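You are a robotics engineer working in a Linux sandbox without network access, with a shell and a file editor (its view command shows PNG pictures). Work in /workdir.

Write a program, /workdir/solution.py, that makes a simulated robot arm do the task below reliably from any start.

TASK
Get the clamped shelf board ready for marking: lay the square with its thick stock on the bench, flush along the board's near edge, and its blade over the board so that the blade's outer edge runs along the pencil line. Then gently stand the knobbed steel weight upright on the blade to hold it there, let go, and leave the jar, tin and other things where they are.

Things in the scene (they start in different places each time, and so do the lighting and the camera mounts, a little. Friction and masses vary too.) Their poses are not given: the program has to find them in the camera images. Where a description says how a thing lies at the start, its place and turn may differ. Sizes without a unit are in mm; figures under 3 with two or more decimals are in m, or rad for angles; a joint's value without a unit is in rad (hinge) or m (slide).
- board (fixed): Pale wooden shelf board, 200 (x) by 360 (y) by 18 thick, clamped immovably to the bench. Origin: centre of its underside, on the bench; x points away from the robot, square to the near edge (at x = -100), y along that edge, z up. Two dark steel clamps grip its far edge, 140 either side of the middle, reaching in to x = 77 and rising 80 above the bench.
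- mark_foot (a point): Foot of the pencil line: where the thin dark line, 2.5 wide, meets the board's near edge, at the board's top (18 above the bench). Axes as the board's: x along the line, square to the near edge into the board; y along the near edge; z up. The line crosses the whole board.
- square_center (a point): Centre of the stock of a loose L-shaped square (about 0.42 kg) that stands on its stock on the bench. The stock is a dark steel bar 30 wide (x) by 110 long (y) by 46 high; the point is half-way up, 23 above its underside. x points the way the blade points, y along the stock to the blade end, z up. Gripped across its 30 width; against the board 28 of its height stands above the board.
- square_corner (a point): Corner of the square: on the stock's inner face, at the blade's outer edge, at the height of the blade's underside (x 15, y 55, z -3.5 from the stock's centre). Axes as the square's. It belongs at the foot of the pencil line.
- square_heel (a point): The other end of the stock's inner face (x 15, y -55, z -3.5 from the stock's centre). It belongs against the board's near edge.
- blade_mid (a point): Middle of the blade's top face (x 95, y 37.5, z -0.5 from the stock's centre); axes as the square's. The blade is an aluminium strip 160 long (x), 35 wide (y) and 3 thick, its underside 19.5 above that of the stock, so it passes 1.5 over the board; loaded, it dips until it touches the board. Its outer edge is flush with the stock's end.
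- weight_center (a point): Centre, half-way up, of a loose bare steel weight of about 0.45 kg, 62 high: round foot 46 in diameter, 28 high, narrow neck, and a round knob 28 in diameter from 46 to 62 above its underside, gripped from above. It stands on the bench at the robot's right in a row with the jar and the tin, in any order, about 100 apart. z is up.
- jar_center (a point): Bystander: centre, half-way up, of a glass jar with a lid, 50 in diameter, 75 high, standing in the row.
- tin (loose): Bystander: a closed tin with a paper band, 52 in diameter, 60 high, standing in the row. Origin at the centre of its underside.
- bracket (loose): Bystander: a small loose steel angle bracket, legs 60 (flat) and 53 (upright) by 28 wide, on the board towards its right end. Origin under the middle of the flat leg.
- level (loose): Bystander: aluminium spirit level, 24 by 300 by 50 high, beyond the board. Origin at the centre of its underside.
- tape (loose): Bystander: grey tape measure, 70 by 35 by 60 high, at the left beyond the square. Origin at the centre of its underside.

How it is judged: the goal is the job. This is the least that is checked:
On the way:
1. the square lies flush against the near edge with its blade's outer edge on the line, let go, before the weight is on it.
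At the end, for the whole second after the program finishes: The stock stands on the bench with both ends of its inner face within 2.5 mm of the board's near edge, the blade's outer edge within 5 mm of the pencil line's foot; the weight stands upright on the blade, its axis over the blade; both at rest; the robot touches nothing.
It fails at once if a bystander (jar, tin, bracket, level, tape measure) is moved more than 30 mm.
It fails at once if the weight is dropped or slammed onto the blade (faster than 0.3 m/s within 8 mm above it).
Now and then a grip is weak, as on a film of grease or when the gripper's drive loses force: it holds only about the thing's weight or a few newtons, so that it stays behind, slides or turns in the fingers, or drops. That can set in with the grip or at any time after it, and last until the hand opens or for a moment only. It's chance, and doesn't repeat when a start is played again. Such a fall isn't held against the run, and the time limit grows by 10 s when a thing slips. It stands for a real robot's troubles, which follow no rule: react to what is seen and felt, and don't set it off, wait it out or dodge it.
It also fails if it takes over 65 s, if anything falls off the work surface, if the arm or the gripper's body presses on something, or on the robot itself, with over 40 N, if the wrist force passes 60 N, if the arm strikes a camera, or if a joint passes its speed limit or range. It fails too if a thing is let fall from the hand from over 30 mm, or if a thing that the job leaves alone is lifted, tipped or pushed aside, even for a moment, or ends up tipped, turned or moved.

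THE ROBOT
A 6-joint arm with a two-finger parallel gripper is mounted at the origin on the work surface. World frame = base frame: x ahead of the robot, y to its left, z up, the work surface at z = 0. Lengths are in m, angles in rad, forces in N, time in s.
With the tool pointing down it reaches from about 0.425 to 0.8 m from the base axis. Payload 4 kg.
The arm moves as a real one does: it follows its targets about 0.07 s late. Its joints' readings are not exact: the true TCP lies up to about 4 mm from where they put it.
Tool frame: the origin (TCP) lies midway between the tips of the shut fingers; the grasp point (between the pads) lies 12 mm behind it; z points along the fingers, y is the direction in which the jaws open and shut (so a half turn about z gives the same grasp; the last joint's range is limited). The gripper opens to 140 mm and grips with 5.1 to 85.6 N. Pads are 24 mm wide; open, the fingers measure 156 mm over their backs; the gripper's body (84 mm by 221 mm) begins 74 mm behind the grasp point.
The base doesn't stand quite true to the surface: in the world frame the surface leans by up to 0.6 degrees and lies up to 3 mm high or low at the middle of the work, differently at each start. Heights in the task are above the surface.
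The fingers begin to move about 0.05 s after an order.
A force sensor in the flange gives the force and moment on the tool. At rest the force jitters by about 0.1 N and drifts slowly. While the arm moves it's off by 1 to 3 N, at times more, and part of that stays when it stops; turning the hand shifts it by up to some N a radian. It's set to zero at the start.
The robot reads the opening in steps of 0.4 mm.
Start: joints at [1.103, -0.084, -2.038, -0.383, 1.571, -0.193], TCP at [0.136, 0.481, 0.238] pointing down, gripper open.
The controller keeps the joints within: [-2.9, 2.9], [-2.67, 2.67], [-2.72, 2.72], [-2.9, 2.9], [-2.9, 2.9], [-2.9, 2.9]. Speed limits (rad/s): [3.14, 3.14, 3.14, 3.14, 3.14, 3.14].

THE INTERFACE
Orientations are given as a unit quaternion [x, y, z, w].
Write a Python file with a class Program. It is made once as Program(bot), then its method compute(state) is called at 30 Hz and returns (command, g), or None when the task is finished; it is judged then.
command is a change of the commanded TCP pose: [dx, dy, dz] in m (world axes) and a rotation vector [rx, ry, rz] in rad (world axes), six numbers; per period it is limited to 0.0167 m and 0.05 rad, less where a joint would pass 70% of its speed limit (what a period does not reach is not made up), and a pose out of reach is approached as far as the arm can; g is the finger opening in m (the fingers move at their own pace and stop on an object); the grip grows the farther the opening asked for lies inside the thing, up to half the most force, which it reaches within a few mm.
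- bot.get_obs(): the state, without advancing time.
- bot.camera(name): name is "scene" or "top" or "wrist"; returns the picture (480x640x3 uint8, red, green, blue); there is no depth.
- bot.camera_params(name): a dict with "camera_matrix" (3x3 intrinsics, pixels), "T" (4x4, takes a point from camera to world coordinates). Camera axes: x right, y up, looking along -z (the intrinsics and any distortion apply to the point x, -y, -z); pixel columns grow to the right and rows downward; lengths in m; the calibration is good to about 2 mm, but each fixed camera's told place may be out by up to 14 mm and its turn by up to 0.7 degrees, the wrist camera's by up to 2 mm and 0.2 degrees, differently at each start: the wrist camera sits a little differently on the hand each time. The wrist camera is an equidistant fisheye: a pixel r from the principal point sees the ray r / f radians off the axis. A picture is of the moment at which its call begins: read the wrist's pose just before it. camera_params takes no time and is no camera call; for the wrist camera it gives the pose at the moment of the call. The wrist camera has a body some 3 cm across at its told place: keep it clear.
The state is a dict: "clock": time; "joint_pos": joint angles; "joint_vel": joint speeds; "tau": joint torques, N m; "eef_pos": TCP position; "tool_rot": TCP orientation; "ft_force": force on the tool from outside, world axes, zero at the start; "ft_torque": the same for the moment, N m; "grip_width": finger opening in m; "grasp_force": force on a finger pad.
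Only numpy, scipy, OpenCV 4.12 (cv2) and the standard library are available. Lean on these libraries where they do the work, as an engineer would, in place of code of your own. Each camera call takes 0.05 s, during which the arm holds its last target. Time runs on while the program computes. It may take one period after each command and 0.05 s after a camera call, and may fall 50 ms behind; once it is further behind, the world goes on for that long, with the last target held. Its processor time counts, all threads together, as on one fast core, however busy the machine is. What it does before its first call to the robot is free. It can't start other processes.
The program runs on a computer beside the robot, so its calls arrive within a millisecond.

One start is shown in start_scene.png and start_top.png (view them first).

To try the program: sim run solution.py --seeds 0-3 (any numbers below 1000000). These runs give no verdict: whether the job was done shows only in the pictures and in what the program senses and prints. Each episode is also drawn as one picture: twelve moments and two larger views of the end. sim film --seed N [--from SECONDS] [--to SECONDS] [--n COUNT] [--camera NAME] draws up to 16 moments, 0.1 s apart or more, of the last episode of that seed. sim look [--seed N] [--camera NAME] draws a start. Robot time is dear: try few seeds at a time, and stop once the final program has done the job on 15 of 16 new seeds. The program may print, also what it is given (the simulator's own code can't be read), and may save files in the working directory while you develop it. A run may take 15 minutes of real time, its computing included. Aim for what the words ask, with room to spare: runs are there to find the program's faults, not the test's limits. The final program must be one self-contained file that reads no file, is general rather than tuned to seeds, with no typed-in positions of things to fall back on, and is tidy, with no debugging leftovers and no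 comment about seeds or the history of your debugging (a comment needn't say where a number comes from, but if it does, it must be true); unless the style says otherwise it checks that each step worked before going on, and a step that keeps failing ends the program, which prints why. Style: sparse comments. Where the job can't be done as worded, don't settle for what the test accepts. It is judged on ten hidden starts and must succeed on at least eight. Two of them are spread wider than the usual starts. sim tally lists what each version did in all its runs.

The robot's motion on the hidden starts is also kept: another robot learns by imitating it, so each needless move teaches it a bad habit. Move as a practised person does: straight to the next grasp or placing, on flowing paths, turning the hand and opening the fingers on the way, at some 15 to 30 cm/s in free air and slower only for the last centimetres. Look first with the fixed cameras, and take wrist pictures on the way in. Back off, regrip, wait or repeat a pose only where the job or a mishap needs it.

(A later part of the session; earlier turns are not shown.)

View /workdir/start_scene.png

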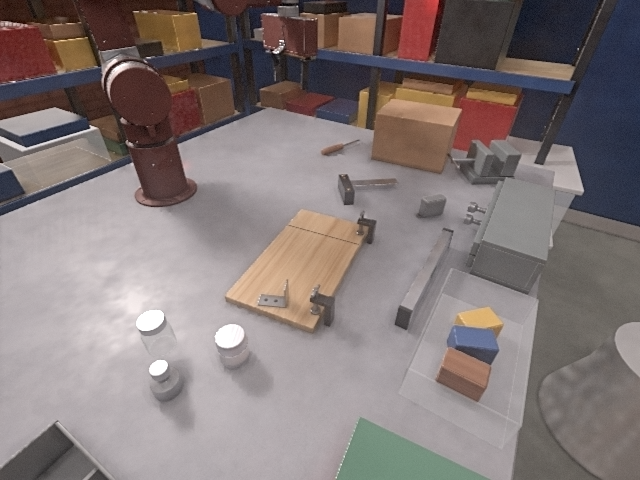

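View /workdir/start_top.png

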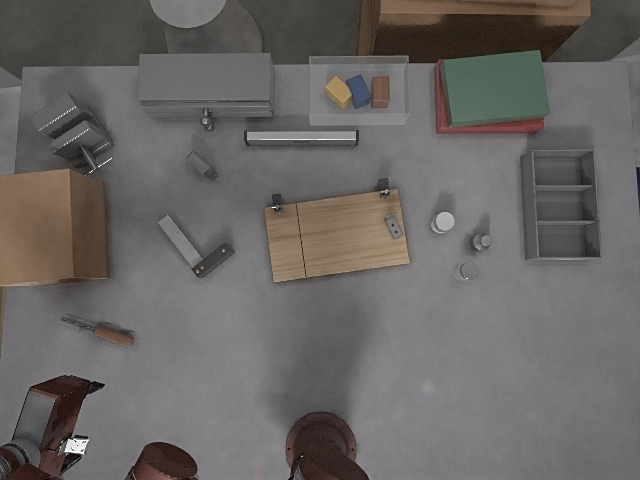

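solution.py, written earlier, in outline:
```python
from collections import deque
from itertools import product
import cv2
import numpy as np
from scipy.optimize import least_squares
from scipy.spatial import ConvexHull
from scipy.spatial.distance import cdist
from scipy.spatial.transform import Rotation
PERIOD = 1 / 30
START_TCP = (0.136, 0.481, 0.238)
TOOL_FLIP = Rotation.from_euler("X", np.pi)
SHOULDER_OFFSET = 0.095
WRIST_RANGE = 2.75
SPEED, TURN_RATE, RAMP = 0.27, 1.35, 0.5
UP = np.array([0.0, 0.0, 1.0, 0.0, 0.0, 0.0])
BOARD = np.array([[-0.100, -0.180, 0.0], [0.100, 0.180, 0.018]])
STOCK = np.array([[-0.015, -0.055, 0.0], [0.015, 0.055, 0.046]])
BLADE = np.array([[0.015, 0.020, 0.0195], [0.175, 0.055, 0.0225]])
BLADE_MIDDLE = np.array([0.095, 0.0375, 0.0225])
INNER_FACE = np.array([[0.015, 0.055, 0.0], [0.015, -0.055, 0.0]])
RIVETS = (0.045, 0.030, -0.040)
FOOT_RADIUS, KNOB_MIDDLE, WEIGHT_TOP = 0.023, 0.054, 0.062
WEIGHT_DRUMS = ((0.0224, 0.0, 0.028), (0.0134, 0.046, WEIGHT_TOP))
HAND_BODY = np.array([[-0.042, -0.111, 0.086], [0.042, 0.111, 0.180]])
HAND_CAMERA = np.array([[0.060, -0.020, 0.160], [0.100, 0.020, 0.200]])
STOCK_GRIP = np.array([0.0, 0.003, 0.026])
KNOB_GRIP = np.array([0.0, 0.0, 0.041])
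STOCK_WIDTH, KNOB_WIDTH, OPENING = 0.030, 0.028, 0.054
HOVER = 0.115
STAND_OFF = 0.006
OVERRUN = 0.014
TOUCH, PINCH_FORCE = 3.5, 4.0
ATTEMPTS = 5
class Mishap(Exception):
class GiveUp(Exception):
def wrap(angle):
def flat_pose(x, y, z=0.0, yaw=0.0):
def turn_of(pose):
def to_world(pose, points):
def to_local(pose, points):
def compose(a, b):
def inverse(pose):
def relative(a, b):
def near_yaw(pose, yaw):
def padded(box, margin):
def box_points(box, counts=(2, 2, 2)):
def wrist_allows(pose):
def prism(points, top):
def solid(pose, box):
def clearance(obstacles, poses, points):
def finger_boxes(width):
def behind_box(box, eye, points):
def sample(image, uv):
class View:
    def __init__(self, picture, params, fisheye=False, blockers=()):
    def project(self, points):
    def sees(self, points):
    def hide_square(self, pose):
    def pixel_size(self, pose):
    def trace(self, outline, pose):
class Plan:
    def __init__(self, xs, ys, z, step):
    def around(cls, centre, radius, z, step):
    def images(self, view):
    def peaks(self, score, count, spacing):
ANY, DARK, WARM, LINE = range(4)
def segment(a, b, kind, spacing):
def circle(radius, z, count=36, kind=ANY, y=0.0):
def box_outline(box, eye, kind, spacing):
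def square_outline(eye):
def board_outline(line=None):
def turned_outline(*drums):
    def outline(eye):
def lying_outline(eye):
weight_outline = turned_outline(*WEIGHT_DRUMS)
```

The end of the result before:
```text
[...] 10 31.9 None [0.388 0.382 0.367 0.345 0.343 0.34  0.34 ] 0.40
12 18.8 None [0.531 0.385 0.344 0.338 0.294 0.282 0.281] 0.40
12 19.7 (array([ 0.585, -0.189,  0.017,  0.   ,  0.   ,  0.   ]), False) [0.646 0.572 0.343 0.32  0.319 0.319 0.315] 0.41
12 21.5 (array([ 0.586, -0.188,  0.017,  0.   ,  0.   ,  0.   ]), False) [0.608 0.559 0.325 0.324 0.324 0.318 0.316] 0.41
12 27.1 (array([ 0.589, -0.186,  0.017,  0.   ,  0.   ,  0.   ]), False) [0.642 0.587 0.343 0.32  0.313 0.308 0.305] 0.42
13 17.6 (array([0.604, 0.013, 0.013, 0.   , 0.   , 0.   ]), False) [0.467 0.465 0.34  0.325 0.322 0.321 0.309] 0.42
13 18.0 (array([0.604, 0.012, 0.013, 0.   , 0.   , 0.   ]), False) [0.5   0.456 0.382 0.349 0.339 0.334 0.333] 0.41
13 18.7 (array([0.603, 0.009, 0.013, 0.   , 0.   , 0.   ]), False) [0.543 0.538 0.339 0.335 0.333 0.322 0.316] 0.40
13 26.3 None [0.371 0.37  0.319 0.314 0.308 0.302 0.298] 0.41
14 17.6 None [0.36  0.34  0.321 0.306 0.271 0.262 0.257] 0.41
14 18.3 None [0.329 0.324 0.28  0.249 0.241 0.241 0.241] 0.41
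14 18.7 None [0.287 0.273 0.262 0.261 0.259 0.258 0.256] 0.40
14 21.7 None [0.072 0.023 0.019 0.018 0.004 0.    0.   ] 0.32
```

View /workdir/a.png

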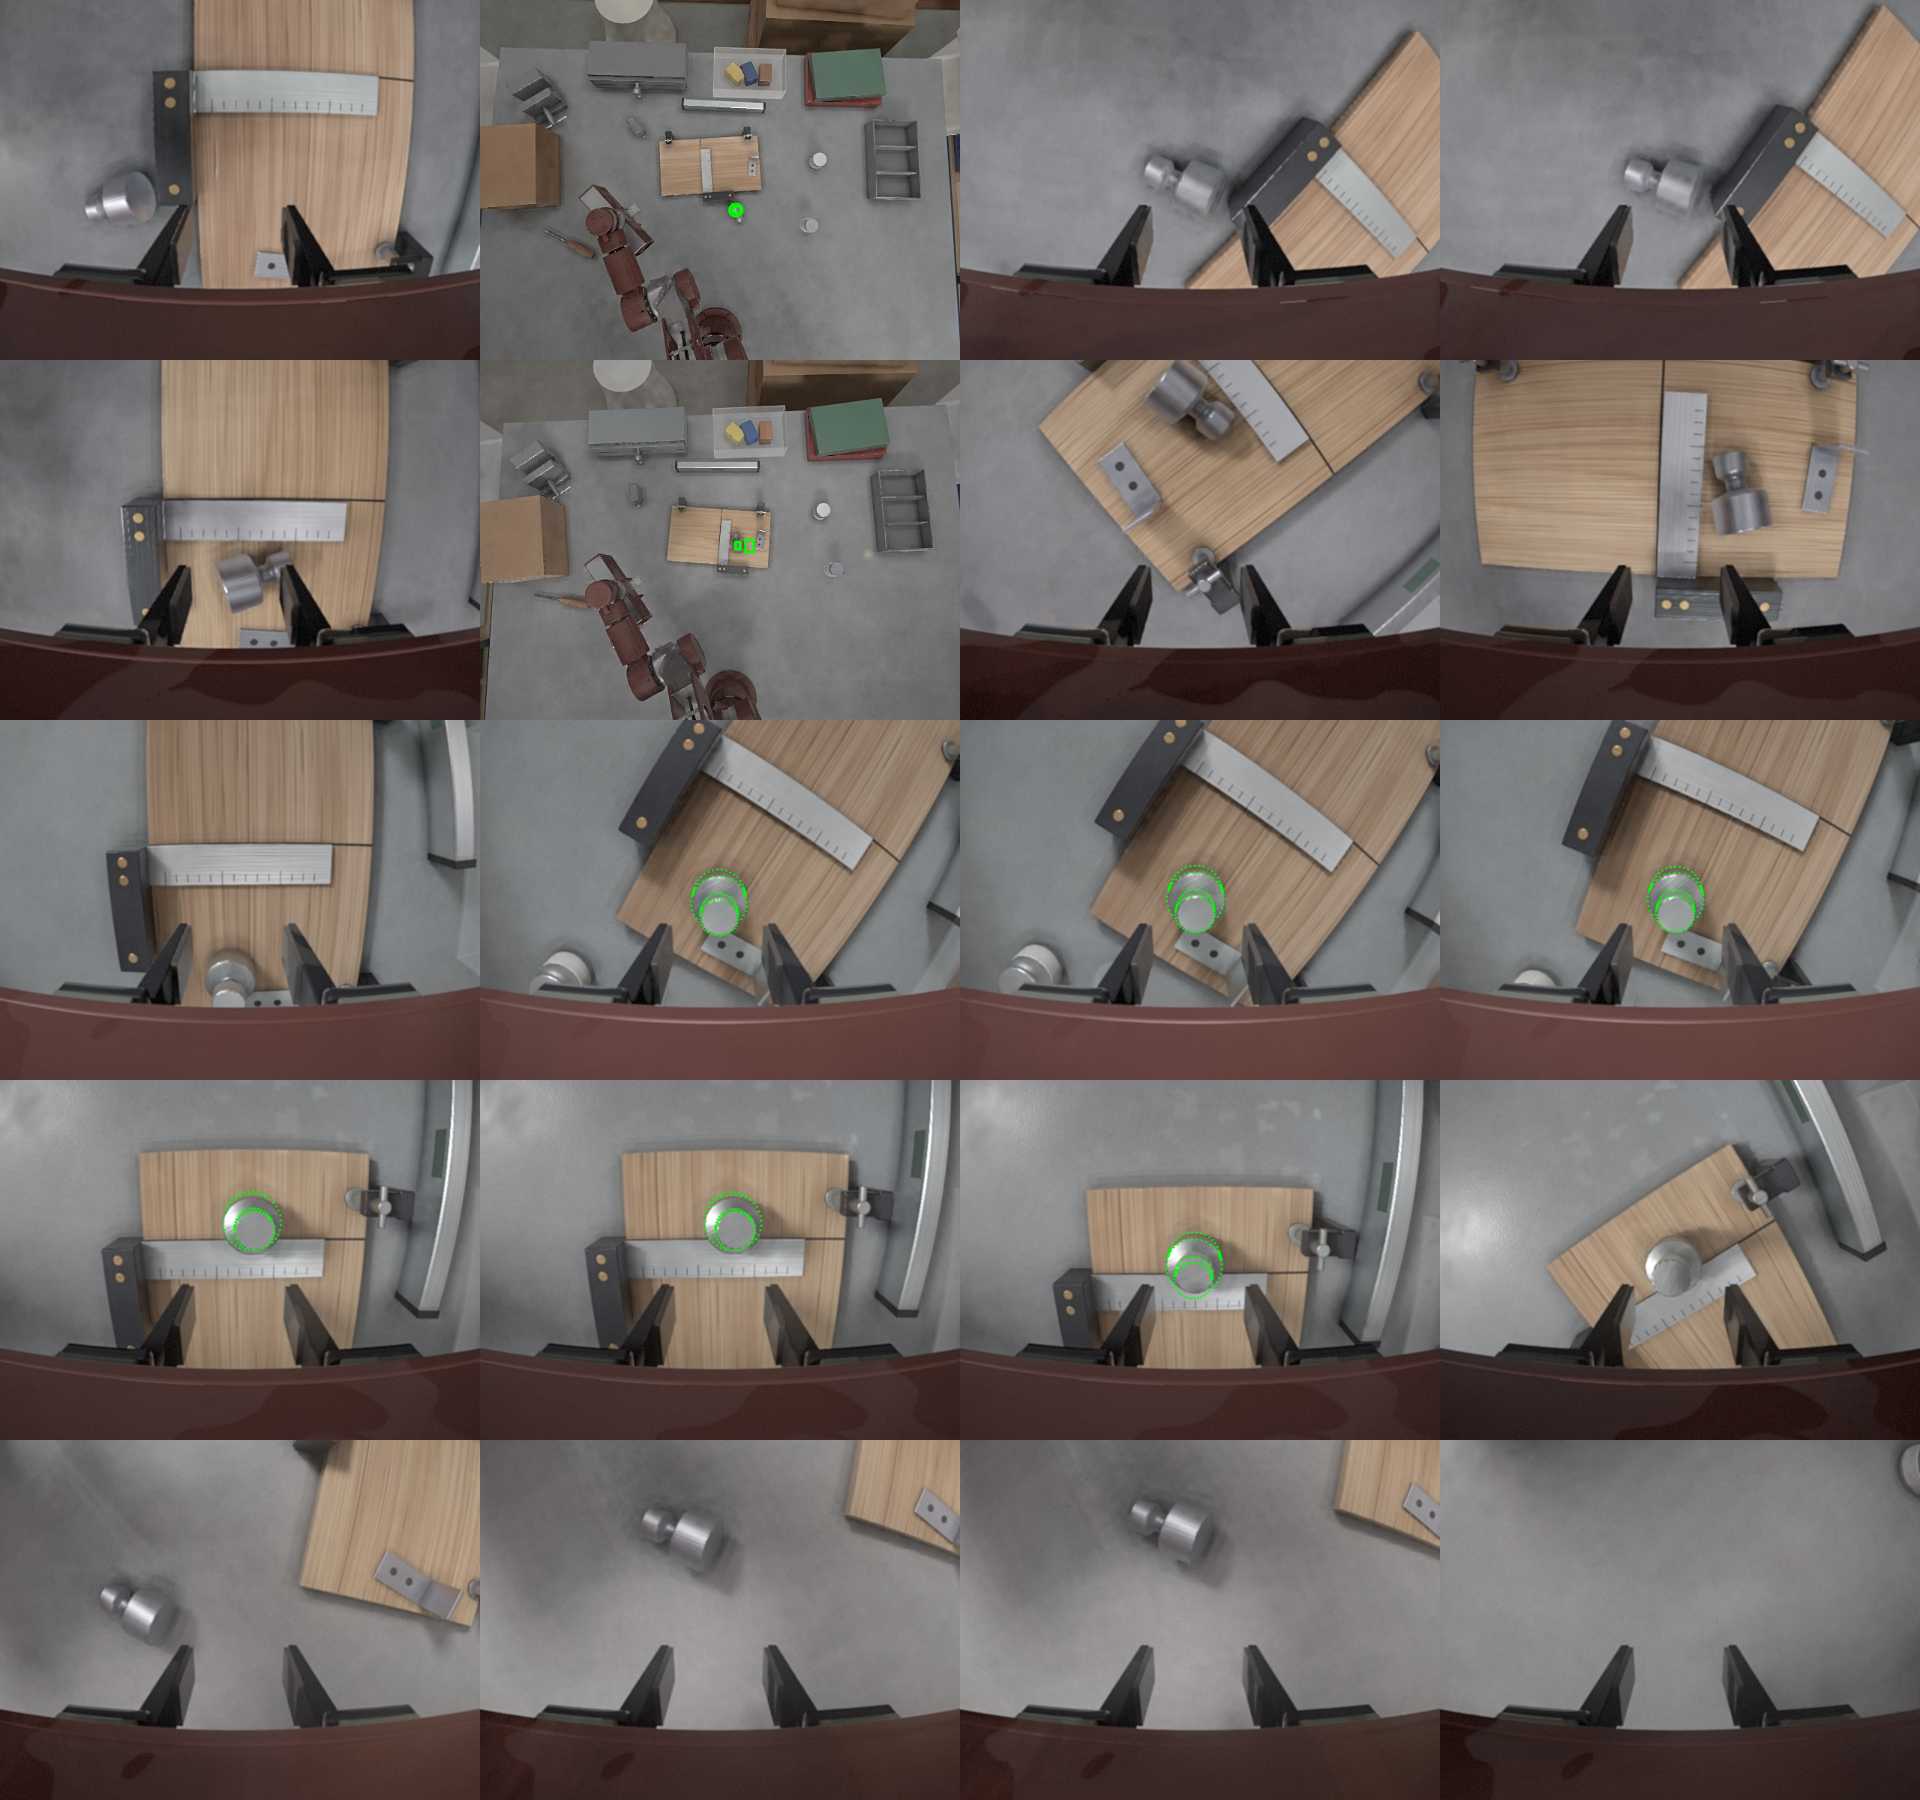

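```bash
cd /workdir; cat > dev/t7.py <<'E'
import sys,pickle,time; sys.path[:0]=['.','dev']
from solution import *
np.set_printoptions(precision=3,suppress=True,linewidth=200)
ims=[]
for k,i,uv,z in ((8,2,(268,232),0),(8,0,(130,280),0),(10,-1,(385,142),.018),(14,1,(237,112),0)):
    log,PICS,EV,line,things=pickle.load(open(f'keep/r{k}.pkl','rb'))
    b=[e[4] for e in EV if e[2]=='b'][-1]
    pic,par,a,t=[x for x in PICS if x[3]>16.3][i]; v=View(pic,par,*a)
    P=Plan.around(v.eye,.3,b[2]+z+.023,.002).points.reshape(-1,3); c=P[np.linalg.norm(v.project(P)-uv,axis=1).argmin()]
    best=max((scan(v,lying_outline,flat_pose(*c[:2],b[2]+z,y),.008,.001) for y in np.arange(0,6.28,.08)),key=lambda f:f[1])
    p,q=fit(v,lying_outline,best[0],[.003,.003,0,.1,0,0],[.003,.002]); print(best,p,q)
    im=cv2.resize(pic[...,::-1],None,fx=4,fy=4,interpolation=cv2.INTER_CUBIC); raw=im.copy()
    for u in v.trace(lying_outline,p)[1]: cv2.circle(im,tuple(np.round((u*4+1.5)*8).astype(int)),10,(0,255,0),-1,cv2.LINE_AA,3)
    u=(v.project(to_world(p,[-.025,0,.023]))*4).astype(int); ims.append(np.vstack([m[u[1]-250:u[1]+250,u[0]-250:u[0]+250] for m in (im,raw)]))
cv2.imwrite('a.png',np.hstack(ims))
E
python3 dev/t7.py
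```

View /workdir/a.png

```text
(array([ 0.393, -0.067, -0.005,  3.52 ,  0.   ,  0.   ]), 0.33660477809386713) [ 0.393 -0.066 -0.005  3.508  0.     0.   ] 0.3405061364173889
(array([ 0.395, -0.066, -0.005,  2.32 ,  0.   ,  0.   ]), 0.2227880006543108) [ 0.395 -0.066 -0.005  2.338  0.     0.   ] 0.23780587315559387
(array([ 0.551, -0.037,  0.012,  0.16 ,  0.   ,  0.   ]), 0.34136217142689074) [ 0.551 -0.037  0.012  0.161  0.     0.   ] 0.4511762261390686
(array([ 0.305, -0.173, -0.006,  2.96 ,  0.   ,  0.   ]), 0.22396504106883985) [ 0.306 -0.173 -0.006  2.956  0.     0.   ] 0.18630793690681458
```

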